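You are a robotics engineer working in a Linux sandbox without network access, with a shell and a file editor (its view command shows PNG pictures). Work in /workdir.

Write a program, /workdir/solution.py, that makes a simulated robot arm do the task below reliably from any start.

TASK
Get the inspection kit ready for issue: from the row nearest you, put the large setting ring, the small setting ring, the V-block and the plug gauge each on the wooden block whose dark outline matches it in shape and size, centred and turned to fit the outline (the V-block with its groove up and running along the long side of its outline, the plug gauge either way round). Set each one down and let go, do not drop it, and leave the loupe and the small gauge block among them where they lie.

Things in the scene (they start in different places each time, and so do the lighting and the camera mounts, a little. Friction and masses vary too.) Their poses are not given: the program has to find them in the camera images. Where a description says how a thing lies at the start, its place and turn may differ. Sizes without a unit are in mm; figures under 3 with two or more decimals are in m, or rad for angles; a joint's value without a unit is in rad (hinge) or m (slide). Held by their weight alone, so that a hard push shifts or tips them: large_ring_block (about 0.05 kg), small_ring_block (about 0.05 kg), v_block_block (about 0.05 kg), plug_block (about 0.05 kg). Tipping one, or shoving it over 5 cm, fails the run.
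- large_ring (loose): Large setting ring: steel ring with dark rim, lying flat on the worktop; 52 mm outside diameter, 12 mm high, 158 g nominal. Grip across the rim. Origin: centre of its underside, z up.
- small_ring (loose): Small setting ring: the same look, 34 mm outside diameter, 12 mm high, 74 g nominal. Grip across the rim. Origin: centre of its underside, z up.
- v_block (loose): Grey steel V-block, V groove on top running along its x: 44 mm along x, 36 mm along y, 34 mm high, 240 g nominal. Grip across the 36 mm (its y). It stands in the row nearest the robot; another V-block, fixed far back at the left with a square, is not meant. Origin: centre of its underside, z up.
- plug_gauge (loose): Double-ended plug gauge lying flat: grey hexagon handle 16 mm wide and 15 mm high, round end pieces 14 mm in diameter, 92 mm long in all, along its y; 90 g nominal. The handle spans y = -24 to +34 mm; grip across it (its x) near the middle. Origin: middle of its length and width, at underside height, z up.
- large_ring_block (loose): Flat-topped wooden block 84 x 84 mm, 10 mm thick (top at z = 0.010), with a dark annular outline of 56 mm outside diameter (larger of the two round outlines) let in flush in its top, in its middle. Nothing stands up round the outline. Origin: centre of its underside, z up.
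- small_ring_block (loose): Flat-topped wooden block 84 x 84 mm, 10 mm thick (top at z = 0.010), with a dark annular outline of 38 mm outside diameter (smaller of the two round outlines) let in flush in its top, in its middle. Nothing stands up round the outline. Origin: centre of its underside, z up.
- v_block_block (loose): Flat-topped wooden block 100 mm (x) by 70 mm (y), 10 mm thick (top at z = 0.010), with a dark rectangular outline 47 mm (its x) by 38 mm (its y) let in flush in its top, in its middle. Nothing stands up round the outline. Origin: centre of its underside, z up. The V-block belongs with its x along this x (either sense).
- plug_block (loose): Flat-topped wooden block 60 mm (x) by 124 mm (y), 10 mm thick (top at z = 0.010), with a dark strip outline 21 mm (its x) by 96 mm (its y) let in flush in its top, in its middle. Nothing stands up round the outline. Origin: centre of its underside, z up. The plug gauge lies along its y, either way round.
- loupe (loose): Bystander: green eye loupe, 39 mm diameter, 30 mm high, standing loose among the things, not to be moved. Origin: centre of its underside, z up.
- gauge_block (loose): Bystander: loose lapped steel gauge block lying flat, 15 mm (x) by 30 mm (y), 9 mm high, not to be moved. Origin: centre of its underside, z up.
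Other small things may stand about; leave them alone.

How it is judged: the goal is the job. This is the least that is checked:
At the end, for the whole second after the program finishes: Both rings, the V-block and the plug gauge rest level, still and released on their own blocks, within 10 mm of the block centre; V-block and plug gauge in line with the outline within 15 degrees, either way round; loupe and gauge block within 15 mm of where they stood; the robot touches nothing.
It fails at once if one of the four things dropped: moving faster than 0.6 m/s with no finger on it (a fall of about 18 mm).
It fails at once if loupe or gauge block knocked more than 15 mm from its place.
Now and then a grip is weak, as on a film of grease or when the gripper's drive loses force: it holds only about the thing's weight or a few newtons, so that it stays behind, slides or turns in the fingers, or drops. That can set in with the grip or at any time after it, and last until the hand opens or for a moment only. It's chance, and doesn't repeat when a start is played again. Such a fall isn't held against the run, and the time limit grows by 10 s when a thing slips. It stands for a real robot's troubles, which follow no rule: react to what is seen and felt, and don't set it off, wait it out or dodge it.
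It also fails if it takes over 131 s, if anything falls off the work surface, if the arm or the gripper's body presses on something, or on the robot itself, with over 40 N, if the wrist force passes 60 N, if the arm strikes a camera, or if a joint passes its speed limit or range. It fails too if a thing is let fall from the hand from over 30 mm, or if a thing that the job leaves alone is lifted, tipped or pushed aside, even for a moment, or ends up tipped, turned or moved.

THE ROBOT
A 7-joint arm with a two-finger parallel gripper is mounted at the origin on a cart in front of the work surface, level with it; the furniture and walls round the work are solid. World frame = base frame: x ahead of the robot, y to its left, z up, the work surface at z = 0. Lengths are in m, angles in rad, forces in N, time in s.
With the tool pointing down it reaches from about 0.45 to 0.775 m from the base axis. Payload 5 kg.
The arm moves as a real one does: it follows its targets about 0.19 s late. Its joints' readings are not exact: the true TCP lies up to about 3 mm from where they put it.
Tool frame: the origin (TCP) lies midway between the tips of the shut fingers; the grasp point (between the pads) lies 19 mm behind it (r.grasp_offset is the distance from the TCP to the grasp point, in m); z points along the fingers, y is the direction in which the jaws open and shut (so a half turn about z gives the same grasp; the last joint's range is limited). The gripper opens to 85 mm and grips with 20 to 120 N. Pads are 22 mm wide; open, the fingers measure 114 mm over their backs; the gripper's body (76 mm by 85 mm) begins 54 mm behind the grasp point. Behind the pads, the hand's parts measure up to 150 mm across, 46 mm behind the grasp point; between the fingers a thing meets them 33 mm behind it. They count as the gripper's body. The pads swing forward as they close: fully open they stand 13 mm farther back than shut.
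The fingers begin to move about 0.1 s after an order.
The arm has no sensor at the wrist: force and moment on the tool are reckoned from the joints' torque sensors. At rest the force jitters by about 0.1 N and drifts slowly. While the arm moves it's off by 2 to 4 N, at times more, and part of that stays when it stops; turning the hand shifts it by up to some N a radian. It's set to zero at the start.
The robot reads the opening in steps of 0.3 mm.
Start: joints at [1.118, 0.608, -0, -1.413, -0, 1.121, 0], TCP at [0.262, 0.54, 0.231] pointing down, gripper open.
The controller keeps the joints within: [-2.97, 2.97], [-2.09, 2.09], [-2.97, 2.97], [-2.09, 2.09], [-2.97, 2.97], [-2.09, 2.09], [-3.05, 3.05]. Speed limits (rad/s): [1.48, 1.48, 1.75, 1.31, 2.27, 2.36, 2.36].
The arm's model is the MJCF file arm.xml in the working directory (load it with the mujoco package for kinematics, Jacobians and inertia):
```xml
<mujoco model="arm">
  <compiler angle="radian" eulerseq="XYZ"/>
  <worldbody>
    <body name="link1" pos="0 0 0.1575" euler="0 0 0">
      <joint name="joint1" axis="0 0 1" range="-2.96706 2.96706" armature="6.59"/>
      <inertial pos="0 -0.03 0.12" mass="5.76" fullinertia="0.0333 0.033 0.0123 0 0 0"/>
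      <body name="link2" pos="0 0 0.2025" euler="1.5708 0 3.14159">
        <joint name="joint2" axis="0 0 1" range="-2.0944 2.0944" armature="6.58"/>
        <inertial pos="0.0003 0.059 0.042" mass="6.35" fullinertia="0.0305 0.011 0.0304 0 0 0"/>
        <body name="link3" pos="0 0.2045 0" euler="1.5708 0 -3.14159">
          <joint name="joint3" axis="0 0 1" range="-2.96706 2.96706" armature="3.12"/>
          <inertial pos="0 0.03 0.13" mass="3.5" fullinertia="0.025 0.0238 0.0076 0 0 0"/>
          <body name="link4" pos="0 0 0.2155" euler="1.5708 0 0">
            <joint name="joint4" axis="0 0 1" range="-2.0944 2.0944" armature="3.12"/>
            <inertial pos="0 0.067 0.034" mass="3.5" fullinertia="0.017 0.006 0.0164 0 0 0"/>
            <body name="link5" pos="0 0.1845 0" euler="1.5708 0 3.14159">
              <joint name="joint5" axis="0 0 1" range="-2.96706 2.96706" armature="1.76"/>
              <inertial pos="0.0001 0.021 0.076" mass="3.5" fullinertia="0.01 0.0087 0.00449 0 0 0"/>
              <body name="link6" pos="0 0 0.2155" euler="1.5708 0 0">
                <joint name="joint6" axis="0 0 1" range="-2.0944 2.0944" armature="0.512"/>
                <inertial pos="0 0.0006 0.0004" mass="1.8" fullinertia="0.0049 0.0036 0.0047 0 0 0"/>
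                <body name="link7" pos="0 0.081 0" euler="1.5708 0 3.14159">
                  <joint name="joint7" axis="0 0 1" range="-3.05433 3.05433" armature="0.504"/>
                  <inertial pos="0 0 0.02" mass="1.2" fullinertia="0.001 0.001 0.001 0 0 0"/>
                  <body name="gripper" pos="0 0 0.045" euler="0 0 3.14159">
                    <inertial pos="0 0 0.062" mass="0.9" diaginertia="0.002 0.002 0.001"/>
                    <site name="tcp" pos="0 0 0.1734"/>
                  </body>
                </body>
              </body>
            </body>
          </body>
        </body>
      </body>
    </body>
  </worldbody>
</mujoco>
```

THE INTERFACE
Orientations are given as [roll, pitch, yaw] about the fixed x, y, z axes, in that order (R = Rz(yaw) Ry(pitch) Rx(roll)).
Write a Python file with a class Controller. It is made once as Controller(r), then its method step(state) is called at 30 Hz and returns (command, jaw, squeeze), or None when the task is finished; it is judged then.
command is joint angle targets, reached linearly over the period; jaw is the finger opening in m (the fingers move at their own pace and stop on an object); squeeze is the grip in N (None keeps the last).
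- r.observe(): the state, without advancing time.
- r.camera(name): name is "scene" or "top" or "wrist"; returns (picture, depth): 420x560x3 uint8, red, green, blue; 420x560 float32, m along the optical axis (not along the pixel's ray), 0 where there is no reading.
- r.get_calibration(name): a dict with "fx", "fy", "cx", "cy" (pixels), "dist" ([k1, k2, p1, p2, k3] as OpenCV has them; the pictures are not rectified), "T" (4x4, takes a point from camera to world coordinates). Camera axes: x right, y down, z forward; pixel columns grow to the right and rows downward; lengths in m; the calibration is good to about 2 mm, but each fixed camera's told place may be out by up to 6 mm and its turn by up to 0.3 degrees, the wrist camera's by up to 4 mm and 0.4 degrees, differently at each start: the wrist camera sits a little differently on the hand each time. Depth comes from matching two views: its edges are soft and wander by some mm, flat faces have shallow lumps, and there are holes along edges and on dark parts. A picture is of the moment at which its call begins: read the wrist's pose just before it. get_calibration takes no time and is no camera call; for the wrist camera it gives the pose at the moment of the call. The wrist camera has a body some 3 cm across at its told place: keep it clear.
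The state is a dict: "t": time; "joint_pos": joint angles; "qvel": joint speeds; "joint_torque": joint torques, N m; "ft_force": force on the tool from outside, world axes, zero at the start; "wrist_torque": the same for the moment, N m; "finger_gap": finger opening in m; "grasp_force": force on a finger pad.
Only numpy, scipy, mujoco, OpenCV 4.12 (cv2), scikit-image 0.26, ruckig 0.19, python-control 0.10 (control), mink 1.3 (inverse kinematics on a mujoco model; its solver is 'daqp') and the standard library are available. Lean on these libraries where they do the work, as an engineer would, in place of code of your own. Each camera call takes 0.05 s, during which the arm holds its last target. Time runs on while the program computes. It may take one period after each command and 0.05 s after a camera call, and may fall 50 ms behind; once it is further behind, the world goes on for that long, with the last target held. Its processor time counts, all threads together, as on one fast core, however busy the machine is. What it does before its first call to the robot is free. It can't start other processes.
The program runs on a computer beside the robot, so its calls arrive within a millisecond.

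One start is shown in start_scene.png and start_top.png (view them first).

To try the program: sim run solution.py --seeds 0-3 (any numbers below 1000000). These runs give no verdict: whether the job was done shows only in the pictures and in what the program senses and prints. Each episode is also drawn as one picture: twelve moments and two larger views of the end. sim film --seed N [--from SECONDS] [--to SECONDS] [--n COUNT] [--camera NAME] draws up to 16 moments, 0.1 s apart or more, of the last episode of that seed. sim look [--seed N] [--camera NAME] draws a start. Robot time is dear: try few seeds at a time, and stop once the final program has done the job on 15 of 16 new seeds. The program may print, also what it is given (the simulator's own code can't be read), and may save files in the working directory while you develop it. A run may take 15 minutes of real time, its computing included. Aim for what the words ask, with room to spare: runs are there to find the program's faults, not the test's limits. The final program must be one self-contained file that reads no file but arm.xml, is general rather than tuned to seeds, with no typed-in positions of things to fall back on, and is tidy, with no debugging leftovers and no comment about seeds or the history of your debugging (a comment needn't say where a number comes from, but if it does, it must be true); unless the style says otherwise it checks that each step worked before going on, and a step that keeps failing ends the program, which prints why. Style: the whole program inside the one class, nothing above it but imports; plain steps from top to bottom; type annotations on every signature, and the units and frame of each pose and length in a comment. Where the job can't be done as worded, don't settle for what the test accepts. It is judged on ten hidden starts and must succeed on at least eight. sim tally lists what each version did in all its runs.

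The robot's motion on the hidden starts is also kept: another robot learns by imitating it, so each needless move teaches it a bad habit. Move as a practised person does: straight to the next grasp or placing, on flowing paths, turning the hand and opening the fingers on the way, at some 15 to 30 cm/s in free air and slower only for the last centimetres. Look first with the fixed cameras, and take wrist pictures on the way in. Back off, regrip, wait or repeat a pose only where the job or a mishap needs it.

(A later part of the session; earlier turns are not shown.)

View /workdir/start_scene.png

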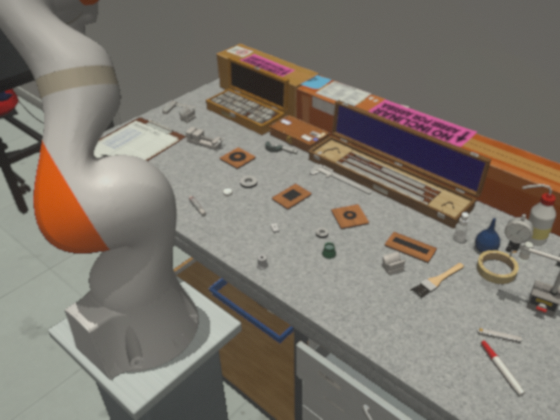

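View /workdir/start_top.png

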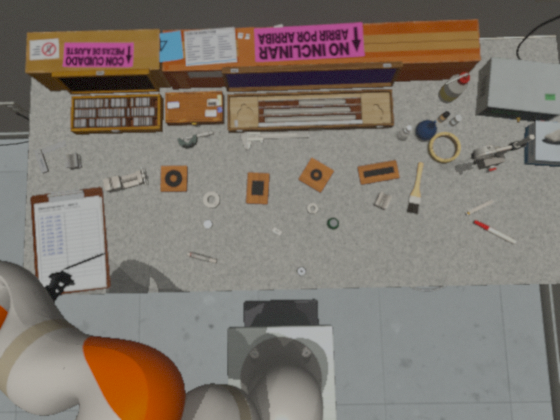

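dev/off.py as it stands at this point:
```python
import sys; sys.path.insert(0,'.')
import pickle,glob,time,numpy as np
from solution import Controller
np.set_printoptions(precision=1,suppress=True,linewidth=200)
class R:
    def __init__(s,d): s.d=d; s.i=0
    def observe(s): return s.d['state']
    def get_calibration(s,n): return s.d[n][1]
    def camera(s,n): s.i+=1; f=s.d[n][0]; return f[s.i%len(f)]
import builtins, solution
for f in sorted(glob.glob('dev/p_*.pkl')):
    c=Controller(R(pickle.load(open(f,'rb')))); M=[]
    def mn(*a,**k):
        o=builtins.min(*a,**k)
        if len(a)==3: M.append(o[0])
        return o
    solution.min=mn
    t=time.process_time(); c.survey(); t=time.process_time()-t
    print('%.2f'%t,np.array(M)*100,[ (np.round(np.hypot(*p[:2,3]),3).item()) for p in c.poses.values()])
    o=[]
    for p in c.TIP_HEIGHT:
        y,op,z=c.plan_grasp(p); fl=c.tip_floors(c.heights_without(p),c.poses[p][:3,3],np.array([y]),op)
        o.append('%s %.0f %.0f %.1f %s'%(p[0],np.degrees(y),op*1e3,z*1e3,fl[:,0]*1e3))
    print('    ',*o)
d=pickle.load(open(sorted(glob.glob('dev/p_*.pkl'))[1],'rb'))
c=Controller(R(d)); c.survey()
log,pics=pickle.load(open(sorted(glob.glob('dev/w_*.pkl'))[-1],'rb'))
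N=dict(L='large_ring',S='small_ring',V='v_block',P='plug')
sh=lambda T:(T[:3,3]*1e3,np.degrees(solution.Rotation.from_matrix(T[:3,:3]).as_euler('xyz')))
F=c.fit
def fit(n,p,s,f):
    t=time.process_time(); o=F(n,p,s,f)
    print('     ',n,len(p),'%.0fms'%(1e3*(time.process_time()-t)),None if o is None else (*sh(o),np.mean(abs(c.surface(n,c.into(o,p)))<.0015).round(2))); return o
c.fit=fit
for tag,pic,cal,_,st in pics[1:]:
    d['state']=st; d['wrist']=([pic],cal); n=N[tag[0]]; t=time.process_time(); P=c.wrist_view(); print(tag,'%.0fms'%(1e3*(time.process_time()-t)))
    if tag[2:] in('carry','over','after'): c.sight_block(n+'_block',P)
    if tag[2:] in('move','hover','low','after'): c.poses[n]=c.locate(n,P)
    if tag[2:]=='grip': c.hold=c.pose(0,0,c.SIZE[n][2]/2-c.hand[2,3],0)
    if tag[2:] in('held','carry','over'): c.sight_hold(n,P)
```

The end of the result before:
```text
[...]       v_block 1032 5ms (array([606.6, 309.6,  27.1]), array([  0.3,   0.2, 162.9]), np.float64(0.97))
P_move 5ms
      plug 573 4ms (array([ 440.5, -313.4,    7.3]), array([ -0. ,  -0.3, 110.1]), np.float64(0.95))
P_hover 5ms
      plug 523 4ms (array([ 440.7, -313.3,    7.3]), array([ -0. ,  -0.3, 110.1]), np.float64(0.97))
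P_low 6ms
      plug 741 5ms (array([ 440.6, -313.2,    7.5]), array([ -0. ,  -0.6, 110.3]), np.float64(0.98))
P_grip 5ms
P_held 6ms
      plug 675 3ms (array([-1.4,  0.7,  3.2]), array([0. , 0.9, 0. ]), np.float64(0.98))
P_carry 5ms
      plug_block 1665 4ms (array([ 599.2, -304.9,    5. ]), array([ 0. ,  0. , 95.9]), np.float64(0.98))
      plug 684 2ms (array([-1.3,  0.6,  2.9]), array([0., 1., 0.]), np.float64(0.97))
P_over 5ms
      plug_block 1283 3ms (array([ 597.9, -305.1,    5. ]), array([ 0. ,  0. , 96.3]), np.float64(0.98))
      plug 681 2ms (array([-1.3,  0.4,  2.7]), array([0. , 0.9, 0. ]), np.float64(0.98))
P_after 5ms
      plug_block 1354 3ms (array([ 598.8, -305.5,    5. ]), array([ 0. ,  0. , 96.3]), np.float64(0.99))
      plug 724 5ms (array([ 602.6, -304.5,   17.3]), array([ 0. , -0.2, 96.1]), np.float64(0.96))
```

```bash
cd /workdir; cat > dev/marg.py <<'E'
exec(open('dev/off.py').read().split('import builtins')[0])
import builtins, solution
for f in sorted(glob.glob('dev/p_*.pkl')):
    c=Controller(R(pickle.load(open(f,'rb')))); c.survey(); H,W=c.top_view(); M=[]
    def mn(*a,**k):
        o=builtins.min(*a,**k)
        if len(a)==3: M.append(o[0])
        return o
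    solution.min=mn
    for n in c.poses:
        F=(H if n in c.TIP_HEIGHT else W).copy(); F[c.outside(n,c.cells)<.008]=0
        try: c.search(n,F)
        except c.Mishap: pass
    solution.min=builtins.min
    print(np.array(M)*100)
E
python dev/marg.py
cat > dev/tail.py <<'E'

import pickle, time
Base = Controller
class Controller(Base):
    def __init__(s, r):
        s.log=[]; s.ev=[]; s.pics=[]; s.ph=''; super().__init__(r)
    def step(s, st):
        o=super().step(st)
        g=s.job.gi_yieldfrom
        s.log.append(dict(st,hand=s.hand.copy(),cmd=[*s.level.position,*s.vertical.position],ph=g.__name__ if g else '',jaw=s.jaw,q=s.commanded.q))
        if o is None: pickle.dump((s.log,s.ev,s.pics),open('/workdir/dev/r_%d.pkl'%(time.time()*1000),'wb'))
        return o
    def wrist_view(s):
        p=super().wrist_view(); s.pics.append((s.state['t'],p.astype('f4'),s.hand.copy())); return p
    def fit(s,n,p,st,f):
        o=super().fit(n,p,st,f); s.ev.append((s.state['t'],n,len(p),o))
        if o is None: print('  nofit %.2f'%s.state['t'],n,len(p),f)
        elif f==(1,1,1,0,1,0) and (abs(o[2,0])>.05 or abs(o[2,3]-st[0][2,3])>.003): print('  hold %.2f'%s.state['t'],n,np.round(o[:3,3]*1e3,1),round(np.degrees(np.arcsin(o[2,0]))))
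        return o
    def release_and_check(s,p):
        _,_,t,f=s.placing(p,s.level.target[2]); dz=s.hand[2,3]-f
        try: yield from super().release_and_check(p)
        finally:
            o=np.linalg.inv(s.poses[p+'_block'])@s.poses[p]
            print('  %.1f %s off %.1f %.1f mm, %.1f deg, touch %.1f'%(s.state['t'],p,o[0,3]*1e3,o[1,3]*1e3,0 if p in s.BORE else np.degrees(np.arctan(o[1,0]/o[0,0])),dz*1e3))
E
cat solution.py dev/tail.py > dev/dbg.py; sim run dev/dbg.py --seeds 1-3
```

```text
[74.1 67.3 56.5 37.6 34.4 84.6 40.4 76. ]
[76.2 68.1 53.4 36.8 40.1 84.5 45.8 76.9]
[79.5 65.  58.1 38.5 34.4 84.6 40.7 76.3]
[76.4 67.7 69.7 37.  34.2 85.5 44.9 75.8]
[81.  67.3 53.  40.5 25.8 86.6 35.7 83.1]
[78.2 61.  59.4 37.4 39.  82.9 53.  77. ]
[76.2 69.2 62.2 42.3 32.9 81.8 40.6 73.5]
[75.9 66.6 66.7 39.6 36.6 83.6 44.5 76.1]
[75.1 60.  57.2 40.  31.4 82.8 44.2 73.6]
[72.3 67.  61.2 39.  28.5 83.5 40.6 77.2]
[76.1 63.  55.3 40.6 40.2 84.5 44.  76.8]
[78.6 66.3 61.9 37.2 39.7 84.5 44.6 76.2]
seed 1: ran (35.09 s, 0.72 s of it while the program computed)
  peaks (forces smoothed over 0.04 s; joint_speed as a share of its limit): {'wrist_N': 20.67, 'joint_speed': 0.63}
  printed:
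      hold 10.82 large_ring [1.4 3.4 0.4] 0
      12.7 large_ring off 0.2 0.9 mm, 0.0 deg, touch 0.0
      18.6 small_ring off 0.7 0.1 mm, 0.0 deg, touch -0.3
    21.3 s, v_block: slipped in the fingers.
      26.7 v_block off 0.1 -0.3 mm, 0.9 deg, touch 0.0
      33.4 plug off -0.2 -0.4 mm, 0.4 deg, touch -0.2
    All four parts are on their blocks.
seed 2: ran (31.51 s, 0.76 s of it while the program computed)
  peaks (forces smoothed over 0.04 s; joint_speed as a share of its limit): {'wrist_N': 19.1, 'joint_speed': 0.61}
  printed:
      hold 9.79 small_ring [ 0.7  0.5 -1.6] 4
      hold 10.04 small_ring [ 0.6  0.8 -1.8] 4
      11.7 small_ring off 0.2 0.1 mm, 0.0 deg, touch 0.0
      17.3 large_ring off -0.2 -0.5 mm, 0.0 deg, touch -0.3
      23.1 plug off 0.1 -0.1 mm, -0.3 deg, touch 0.0
      29.9 v_block off -0.0 0.4 mm, -1.0 deg, touch 0.1
    All four parts are on their blocks.
seed 3: ran (31.57 s, 0.76 s of it while the program computed)
  peaks (forces smoothed over 0.04 s; joint_speed as a share of its limit): {'wrist_N': 18.11, 'joint_speed': 0.68}
  printed:
      11.3 v_block off -0.1 -0.2 mm, -0.3 deg, touch 0.1
      18.0 plug off 0.0 0.2 mm, -0.4 deg, touch -0.3
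      24.0 large_ring off 0.1 0.3 mm, 0.0 deg, touch -0.5
      29.9 small_ring off 0.3 0.1 mm, 0.0 deg, touch -0.5
    All four parts are on their blocks.
seed 1 drawn, picture: /workdir/pics/film_18_1.png
seed 2 drawn, picture: /workdir/pics/film_18_2.png
seed 3 drawn, picture: /workdir/pics/film_18_3.png
3 run
```

```bash
cd /workdir; cat > dev/tl.py <<'E'
import pickle,glob,sys,numpy as np,cv2
fs=sorted(glob.glob('dev/r_*.pkl')); log,ev,pics=pickle.load(open(fs[int(sys.argv[1])],'rb'))
t=np.array([l['t'] for l in log]); P=np.array([l['hand'][:3,3] for l in log]); v=np.linalg.norm(np.gradient(P,t,axis=0),axis=1)
print(' '.join('%s@%.2f'%(l['ph'],l['t']) for i,l in enumerate(log) if i==0 or l['ph']!=log[i-1]['ph']))
S=[('speed',v,0,.35),('z',P[:,2],0,.14),('yaw',np.array([l['cmd'][2] for l in log]),-3,3),('fz',np.array([l['ft_force'][2] for l in log]),-10,30),('gap',np.array([l['finger_gap'] for l in log]),0,.09),('grip',np.array([l['grasp_force'] for l in log]),0,40)]
im=np.full((160*len(S),1700,3),255,'u1'); X=t/t[-1]*1690
for s in range(int(t[-1])+1): x=int(s/t[-1]*1690); im[:,x]=220; cv2.putText(im,str(s),(x,955),0,.4,(0,0,0))
for p in pics: im[:,int(p[0]/t[-1]*1690)]=(0,200,0)
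for k,(n,y,a,b) in enumerate(S):
    im[160*k]=0; cv2.putText(im,f'{n} {a}..{b}',(5,160*k+15),0,.5,(0,0,200))
    cv2.polylines(im,[np.c_[X,160*(k+1)-2-np.clip((y-a)/(b-a),0,1)*155].astype('i4')],False,(200,0,0),1,cv2.LINE_AA)
cv2.imwrite('dev/a.png',im)
E
python dev/tl.py -3
```

View /workdir/dev/a.png

View /workdir/pics/film_18_1.png

```text
approach@0.05 grasp@6.94 carry@8.22 set_down@9.71 release_and_check@10.66 approach@11.32 grasp@12.64 carry@13.82 set_down@16.43 release_and_check@17.32 approach@18.02 grasp@18.98 carry@20.52 set_down@22.32 release_and_check@23.29 approach@24.02 grasp@25.04 carry@26.56 set_down@28.31 release_and_check@29.19 @29.93
```

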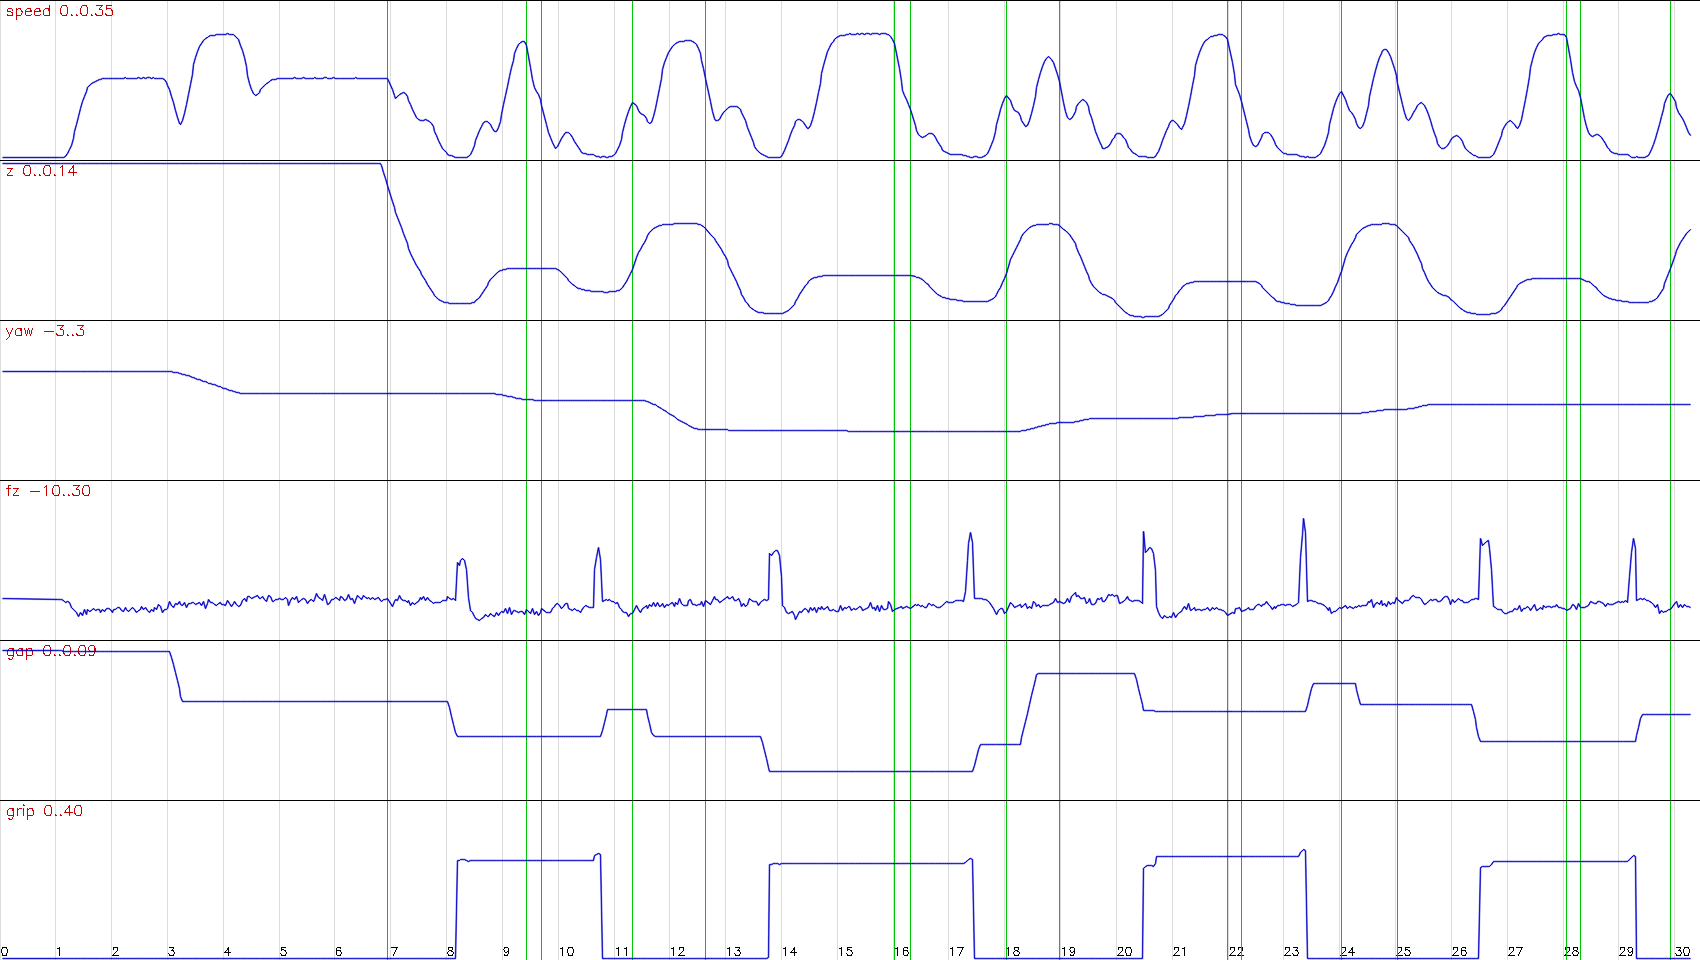

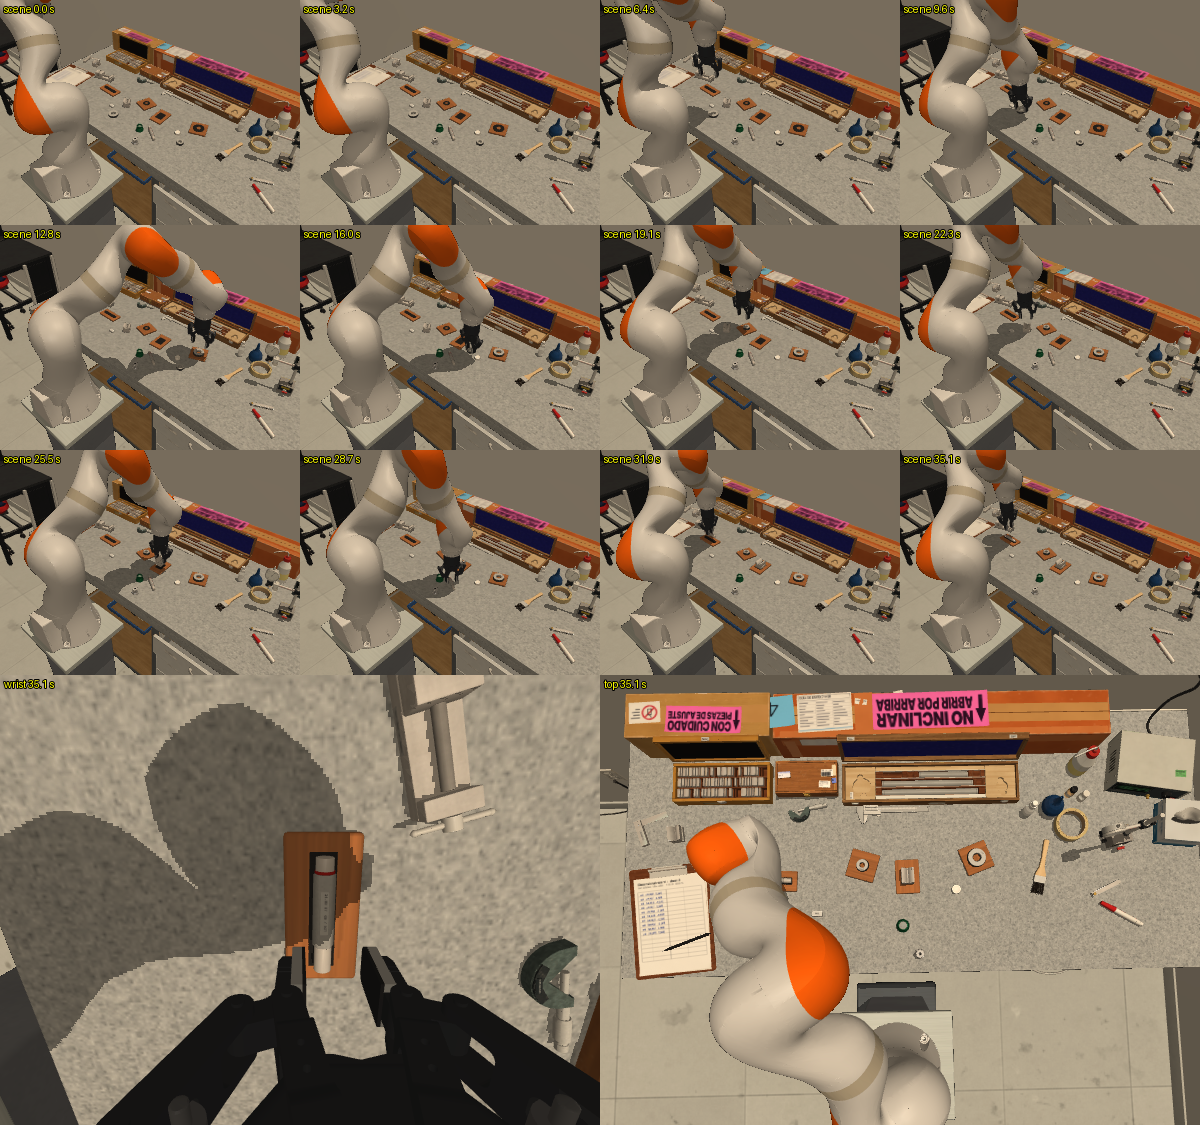

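```bash
cd /workdir; python dev/tl.py -1; sim film --seed 1 --from 20.4 --to 23.4 --n 16 --camera wrist
```

View /workdir/dev/a.png

```text
approach@0.05 grasp@7.01 carry@8.59 set_down@11.11 release_and_check@11.96 approach@12.66 grasp@13.64 carry@14.86 set_down@16.94 release_and_check@17.86 approach@18.59 grasp@19.51 carry@20.76 recover@21.32 approach@21.49 grasp@21.82 carry@23.31 set_down@25.18 release_and_check@26.04 approach@26.71 grasp@27.86 carry@29.21 set_down@31.76 release_and_check@32.74 @33.44
picture: /workdir/pics/part_0_1.png
```

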